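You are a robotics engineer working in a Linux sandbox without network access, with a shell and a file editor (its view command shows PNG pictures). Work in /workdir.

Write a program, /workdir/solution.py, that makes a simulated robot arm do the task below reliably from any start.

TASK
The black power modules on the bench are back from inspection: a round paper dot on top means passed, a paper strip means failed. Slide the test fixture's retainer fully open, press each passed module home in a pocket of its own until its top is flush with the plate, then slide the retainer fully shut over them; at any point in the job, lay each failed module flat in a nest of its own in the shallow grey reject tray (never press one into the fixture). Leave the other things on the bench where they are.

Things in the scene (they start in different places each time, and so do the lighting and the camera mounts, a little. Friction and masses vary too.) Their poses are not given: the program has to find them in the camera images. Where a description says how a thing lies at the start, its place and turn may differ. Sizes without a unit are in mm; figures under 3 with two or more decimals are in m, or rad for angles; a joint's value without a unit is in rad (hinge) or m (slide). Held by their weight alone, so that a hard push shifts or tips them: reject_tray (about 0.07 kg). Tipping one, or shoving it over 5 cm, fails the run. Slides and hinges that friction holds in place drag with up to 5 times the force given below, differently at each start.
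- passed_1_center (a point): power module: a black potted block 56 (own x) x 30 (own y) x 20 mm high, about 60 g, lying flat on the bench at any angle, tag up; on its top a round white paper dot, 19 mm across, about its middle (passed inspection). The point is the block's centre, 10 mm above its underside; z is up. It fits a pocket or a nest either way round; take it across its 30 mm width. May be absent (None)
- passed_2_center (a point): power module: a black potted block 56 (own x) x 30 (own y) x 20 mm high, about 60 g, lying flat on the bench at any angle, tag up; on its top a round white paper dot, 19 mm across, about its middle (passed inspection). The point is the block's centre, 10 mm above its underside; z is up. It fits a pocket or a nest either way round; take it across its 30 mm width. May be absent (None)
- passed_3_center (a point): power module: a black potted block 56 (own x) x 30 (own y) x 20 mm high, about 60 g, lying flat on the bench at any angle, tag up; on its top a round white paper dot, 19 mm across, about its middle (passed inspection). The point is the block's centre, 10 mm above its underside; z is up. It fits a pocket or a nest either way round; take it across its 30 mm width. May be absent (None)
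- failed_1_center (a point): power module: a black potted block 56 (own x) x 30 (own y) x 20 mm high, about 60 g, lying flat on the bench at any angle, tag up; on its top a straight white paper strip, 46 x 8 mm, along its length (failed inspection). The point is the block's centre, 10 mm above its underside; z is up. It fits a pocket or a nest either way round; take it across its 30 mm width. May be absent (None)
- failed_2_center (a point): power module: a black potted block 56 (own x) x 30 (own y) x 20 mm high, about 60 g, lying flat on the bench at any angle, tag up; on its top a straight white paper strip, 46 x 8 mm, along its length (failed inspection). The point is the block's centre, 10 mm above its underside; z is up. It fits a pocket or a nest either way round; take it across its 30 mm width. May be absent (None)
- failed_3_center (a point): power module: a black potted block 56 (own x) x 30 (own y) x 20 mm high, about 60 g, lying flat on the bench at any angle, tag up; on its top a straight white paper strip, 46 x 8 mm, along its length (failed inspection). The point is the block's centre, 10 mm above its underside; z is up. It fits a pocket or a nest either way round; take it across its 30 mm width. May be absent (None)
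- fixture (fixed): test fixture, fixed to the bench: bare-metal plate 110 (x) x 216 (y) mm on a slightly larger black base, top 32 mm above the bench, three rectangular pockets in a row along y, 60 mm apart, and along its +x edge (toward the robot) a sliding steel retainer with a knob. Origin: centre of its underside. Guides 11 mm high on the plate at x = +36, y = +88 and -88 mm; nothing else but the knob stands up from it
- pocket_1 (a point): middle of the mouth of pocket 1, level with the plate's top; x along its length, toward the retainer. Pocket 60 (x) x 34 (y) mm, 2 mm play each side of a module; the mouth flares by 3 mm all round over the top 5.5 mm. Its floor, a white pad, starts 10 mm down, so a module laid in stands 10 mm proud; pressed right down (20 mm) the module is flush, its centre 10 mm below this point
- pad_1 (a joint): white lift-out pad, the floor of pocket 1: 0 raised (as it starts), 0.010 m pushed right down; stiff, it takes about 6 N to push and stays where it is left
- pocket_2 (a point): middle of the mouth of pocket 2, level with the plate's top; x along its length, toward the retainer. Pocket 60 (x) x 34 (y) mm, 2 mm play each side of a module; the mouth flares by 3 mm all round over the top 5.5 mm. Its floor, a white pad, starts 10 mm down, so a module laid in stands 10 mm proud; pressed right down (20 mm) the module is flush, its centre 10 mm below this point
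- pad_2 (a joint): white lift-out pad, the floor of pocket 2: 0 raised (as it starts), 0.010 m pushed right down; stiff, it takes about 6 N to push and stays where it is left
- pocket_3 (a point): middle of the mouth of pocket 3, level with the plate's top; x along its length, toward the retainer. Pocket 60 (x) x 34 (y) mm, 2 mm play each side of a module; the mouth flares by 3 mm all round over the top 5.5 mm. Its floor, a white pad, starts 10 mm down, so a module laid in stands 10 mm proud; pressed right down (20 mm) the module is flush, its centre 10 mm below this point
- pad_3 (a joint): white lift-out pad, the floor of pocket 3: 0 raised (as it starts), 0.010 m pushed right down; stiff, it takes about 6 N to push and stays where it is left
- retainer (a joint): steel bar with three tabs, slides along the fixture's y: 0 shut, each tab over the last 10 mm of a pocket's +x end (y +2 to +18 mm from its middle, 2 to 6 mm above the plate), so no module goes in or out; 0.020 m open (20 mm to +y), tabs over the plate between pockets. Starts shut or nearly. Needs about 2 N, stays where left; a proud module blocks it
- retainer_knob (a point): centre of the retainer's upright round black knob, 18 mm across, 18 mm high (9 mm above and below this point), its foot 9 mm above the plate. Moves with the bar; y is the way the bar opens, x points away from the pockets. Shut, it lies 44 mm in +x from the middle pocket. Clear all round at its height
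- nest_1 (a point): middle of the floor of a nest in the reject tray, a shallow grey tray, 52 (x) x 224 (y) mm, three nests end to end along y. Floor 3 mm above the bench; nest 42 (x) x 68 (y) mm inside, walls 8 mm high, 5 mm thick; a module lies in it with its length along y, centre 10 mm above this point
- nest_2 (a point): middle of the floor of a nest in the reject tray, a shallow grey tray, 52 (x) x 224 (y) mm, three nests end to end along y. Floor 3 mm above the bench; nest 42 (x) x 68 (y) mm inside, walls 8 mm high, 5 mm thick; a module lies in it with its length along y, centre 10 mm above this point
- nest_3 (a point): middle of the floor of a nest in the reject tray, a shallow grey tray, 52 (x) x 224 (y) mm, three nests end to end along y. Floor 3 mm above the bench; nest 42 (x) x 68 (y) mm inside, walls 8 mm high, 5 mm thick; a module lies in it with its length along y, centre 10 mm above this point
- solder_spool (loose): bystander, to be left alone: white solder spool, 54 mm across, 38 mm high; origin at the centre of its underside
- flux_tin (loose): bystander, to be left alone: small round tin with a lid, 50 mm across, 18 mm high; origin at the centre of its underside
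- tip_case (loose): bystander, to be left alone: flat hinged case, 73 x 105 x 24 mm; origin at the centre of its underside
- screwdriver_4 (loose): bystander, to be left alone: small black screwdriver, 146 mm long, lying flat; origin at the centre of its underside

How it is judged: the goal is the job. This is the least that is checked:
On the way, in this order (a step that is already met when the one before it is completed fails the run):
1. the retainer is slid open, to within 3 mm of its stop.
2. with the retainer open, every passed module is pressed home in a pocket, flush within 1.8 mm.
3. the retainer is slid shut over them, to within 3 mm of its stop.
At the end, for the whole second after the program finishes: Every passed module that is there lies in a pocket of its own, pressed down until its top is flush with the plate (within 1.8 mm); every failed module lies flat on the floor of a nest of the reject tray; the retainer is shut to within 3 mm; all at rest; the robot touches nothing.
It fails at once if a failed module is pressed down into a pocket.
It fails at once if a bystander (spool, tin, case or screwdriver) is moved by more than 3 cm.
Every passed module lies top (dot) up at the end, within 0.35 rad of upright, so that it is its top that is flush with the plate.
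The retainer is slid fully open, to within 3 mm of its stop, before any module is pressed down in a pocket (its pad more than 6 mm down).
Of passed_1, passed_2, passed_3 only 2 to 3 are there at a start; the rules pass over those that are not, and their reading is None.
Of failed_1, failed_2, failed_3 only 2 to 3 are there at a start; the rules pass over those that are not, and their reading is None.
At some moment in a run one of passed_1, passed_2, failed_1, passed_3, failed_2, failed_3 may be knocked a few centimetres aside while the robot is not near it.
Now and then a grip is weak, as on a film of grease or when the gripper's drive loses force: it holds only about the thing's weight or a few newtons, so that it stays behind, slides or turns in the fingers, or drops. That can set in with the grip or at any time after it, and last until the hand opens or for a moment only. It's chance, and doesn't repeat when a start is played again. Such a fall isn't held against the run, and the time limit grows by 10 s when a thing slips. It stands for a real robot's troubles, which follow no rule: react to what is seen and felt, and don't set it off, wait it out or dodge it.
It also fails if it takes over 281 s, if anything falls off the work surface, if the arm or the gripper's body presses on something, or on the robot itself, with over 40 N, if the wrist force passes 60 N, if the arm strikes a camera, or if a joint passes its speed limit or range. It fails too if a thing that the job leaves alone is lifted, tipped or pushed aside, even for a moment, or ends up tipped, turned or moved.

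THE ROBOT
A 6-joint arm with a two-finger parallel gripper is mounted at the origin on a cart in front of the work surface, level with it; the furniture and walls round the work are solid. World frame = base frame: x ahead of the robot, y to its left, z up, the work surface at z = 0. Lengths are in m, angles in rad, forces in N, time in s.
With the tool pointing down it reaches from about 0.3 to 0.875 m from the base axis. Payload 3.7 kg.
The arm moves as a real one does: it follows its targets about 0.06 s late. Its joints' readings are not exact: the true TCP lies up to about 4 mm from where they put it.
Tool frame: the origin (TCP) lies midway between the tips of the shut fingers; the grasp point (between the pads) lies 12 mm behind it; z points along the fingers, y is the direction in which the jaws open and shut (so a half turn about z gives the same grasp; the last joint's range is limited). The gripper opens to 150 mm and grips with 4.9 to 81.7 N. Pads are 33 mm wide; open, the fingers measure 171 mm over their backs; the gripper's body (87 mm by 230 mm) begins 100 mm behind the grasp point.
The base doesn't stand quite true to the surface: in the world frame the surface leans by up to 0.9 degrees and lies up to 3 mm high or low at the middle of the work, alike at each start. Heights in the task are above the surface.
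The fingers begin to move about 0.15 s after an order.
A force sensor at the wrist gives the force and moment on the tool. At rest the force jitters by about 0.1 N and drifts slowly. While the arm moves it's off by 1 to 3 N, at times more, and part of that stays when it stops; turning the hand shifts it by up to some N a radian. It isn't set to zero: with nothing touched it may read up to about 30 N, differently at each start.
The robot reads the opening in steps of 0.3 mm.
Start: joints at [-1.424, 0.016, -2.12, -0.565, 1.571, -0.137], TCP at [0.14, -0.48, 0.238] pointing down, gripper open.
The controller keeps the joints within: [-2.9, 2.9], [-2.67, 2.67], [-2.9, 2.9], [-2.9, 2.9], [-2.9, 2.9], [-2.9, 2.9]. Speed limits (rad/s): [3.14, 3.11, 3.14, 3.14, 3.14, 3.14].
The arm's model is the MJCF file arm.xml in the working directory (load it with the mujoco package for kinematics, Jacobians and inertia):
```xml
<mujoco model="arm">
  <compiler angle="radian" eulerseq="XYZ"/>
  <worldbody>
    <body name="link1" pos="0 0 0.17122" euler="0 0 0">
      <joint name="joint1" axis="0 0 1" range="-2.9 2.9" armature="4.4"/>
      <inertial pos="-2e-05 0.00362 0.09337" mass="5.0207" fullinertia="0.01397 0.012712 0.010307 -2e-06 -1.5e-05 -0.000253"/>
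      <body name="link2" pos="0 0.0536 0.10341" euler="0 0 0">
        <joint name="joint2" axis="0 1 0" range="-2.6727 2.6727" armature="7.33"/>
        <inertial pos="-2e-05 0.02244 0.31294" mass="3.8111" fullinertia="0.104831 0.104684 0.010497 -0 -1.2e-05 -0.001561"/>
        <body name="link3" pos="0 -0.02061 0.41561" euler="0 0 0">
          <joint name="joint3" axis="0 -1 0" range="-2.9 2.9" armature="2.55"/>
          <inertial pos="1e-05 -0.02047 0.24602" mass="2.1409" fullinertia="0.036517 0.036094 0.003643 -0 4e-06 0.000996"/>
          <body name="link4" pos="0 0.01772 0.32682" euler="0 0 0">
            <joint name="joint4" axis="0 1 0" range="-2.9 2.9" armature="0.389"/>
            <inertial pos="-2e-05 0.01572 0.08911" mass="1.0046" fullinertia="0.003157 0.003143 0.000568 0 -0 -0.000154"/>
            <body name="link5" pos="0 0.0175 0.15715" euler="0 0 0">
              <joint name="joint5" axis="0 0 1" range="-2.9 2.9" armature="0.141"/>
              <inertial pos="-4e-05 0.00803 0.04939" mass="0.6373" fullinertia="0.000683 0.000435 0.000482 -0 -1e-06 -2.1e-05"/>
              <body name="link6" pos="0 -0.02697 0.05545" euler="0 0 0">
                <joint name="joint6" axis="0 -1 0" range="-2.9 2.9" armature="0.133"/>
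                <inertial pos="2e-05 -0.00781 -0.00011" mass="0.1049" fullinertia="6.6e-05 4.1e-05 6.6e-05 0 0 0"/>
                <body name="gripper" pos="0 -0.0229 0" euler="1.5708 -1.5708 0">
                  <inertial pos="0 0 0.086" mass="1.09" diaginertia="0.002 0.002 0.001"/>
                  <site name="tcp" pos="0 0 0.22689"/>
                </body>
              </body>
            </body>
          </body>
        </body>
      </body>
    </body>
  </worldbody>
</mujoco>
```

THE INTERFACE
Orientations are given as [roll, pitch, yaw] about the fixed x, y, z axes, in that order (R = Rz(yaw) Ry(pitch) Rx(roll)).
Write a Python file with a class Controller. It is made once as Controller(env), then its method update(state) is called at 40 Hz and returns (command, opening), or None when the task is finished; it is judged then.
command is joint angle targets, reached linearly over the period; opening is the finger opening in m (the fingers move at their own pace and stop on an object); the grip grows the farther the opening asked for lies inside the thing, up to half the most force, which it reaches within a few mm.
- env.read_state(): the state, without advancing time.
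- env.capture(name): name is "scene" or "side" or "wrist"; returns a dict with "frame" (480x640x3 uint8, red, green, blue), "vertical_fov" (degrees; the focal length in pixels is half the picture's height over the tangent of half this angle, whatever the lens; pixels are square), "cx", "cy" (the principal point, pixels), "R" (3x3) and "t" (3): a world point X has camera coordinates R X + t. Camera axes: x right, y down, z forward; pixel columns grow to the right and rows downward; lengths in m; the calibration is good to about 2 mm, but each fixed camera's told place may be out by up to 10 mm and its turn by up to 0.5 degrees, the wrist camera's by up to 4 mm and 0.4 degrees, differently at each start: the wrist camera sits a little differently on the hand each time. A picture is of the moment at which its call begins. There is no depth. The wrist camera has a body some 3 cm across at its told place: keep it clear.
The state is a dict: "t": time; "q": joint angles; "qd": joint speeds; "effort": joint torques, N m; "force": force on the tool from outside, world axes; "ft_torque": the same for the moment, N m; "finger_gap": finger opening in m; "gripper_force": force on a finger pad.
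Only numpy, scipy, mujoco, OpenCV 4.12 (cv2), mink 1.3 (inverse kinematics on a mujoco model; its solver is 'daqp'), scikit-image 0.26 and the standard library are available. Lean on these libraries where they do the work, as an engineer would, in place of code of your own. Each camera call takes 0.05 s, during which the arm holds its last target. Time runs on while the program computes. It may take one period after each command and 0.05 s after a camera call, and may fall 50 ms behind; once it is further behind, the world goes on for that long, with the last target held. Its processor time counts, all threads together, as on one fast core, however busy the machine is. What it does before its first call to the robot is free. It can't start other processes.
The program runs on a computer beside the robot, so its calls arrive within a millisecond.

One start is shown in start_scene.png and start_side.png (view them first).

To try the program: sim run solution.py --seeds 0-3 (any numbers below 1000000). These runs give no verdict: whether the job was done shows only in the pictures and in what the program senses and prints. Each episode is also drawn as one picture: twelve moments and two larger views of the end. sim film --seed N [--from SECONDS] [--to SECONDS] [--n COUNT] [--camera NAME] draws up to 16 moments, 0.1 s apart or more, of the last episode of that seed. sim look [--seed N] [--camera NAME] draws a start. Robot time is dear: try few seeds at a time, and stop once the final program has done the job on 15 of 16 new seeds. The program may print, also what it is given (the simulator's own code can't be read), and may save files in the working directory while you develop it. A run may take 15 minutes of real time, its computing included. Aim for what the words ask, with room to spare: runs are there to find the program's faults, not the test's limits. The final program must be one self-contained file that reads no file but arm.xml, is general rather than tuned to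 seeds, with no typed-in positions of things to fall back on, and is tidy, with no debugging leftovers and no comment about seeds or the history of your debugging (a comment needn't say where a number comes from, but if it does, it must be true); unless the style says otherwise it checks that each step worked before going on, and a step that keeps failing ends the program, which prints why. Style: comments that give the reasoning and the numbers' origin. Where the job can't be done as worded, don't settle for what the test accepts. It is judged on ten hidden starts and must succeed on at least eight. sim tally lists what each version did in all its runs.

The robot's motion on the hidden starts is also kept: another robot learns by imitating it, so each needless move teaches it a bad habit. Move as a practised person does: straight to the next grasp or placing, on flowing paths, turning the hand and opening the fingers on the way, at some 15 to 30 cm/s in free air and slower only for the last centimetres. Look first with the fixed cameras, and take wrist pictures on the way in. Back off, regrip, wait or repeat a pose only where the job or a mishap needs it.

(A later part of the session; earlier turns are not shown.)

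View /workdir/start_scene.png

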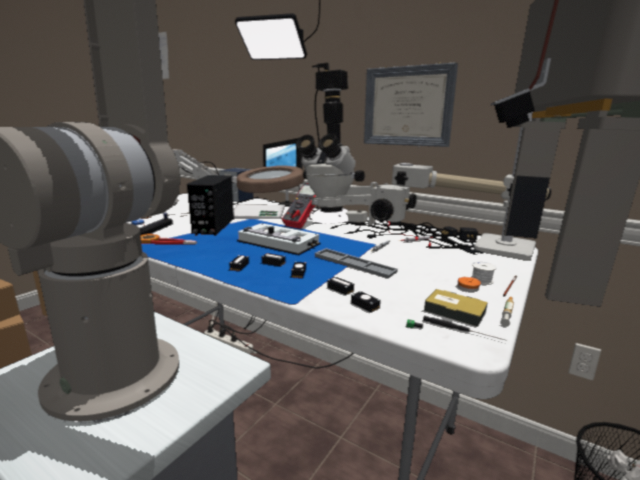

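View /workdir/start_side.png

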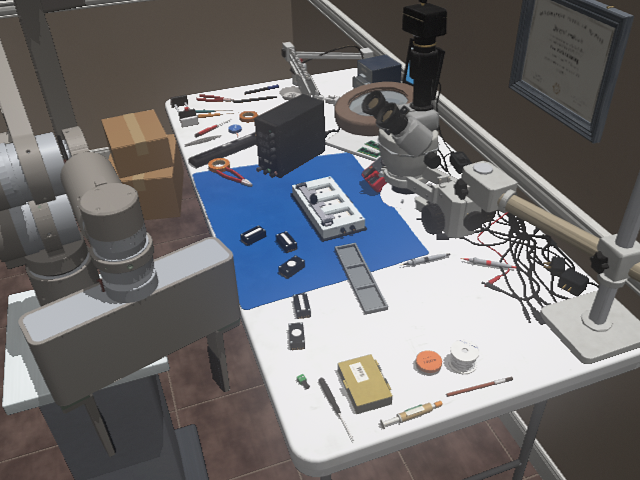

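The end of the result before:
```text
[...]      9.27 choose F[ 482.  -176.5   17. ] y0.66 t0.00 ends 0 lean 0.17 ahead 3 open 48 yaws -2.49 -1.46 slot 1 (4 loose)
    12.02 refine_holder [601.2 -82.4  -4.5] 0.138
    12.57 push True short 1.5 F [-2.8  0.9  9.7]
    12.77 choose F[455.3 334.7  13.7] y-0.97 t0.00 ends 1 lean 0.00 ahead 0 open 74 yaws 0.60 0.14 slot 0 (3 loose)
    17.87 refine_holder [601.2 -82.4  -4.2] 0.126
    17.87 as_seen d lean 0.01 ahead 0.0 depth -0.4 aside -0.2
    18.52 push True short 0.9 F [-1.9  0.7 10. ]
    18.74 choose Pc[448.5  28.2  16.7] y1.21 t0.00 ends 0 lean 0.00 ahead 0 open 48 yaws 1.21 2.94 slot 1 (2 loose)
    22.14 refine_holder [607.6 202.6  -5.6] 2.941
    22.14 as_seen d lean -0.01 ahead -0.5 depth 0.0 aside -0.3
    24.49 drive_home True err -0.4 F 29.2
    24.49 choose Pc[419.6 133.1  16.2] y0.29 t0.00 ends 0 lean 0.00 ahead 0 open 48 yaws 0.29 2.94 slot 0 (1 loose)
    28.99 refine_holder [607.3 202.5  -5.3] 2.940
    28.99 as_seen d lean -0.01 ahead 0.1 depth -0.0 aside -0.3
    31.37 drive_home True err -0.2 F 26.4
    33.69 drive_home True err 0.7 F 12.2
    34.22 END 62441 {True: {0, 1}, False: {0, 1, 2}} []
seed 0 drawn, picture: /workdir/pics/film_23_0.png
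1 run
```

View /workdir/pics/film_23_0.png

```bash
cd /workdir; cat > dev/show.py <<'E'
import pickle,sys,cv2,numpy as np
L=pickle.load(open(f'dev/run_{sys.argv[1]}.pkl','rb')); a,b=(float(x) for x in (sys.argv[2:4] or (0,999)))
o=[]
for c in L['shots']:
    if a<=c['state']['t']<=b and (c['name']=='wrist' or len(sys.argv)>2):
        f=c['frame'][:400].copy(); cv2.putText(f,'%.2f'%c['state']['t'],(5,20),0,.7,(255,0,0),2); o.append(f)
o=o[:16]
n=4 if len(o)>9 else 3
while len(o)%n:o.append(o[0]*0)
im=np.vstack([np.hstack(o[i:i+n]) for i in range(0,len(o),n)])
cv2.imwrite('dev/m.png',cv2.resize(im,None,fx=3/n,fy=3/n,interpolation=cv2.INTER_AREA)[...,::-1])
G=np.array(L['log']); G=G[(G[:,0]>=a)&(G[:,0]<=b)]; t=G[:,0]
v=np.linalg.norm(np.gradient(G[:,1:4],t,axis=0),axis=1)
im=np.full((1000,1900,3),255,'u1')
for k,(y,lo,hi,n) in enumerate([(v,0,.4,'speed 0..0.4'),(G[:,3],0,.12,'z 0..0.12'),(G[:,4],-3.2,3.2,'yaw'),(np.linalg.norm(G[:,6:9],axis=1),0,40,'F 0..40'),(G[:,9],0,.08,'gap'),(G[:,10],0,50,'grip')]):
    cv2.polylines(im,[np.c_[(t-t[0])/(t[-1]-t[0])*1890,k*165+160-np.clip((y-lo)/(hi-lo),0,1)*150].astype('i4')],False,(200,0,0),1,16); cv2.putText(im,n,(5,k*165+20),0,.5,(0,0,0)); im[k*165+160]=180
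for s in range(int(t[0])+1,int(t[-1])+1): x=int((s-t[0])/(t[-1]-t[0])*1890); im[::3,x]=200; cv2.putText(im,str(s),(x,998),0,.4,(0,0,0))
cv2.imwrite('dev/a.png',im)
E
python dev/show.py 62441
```

View /workdir/dev/m.png

View /workdir/dev/a.png

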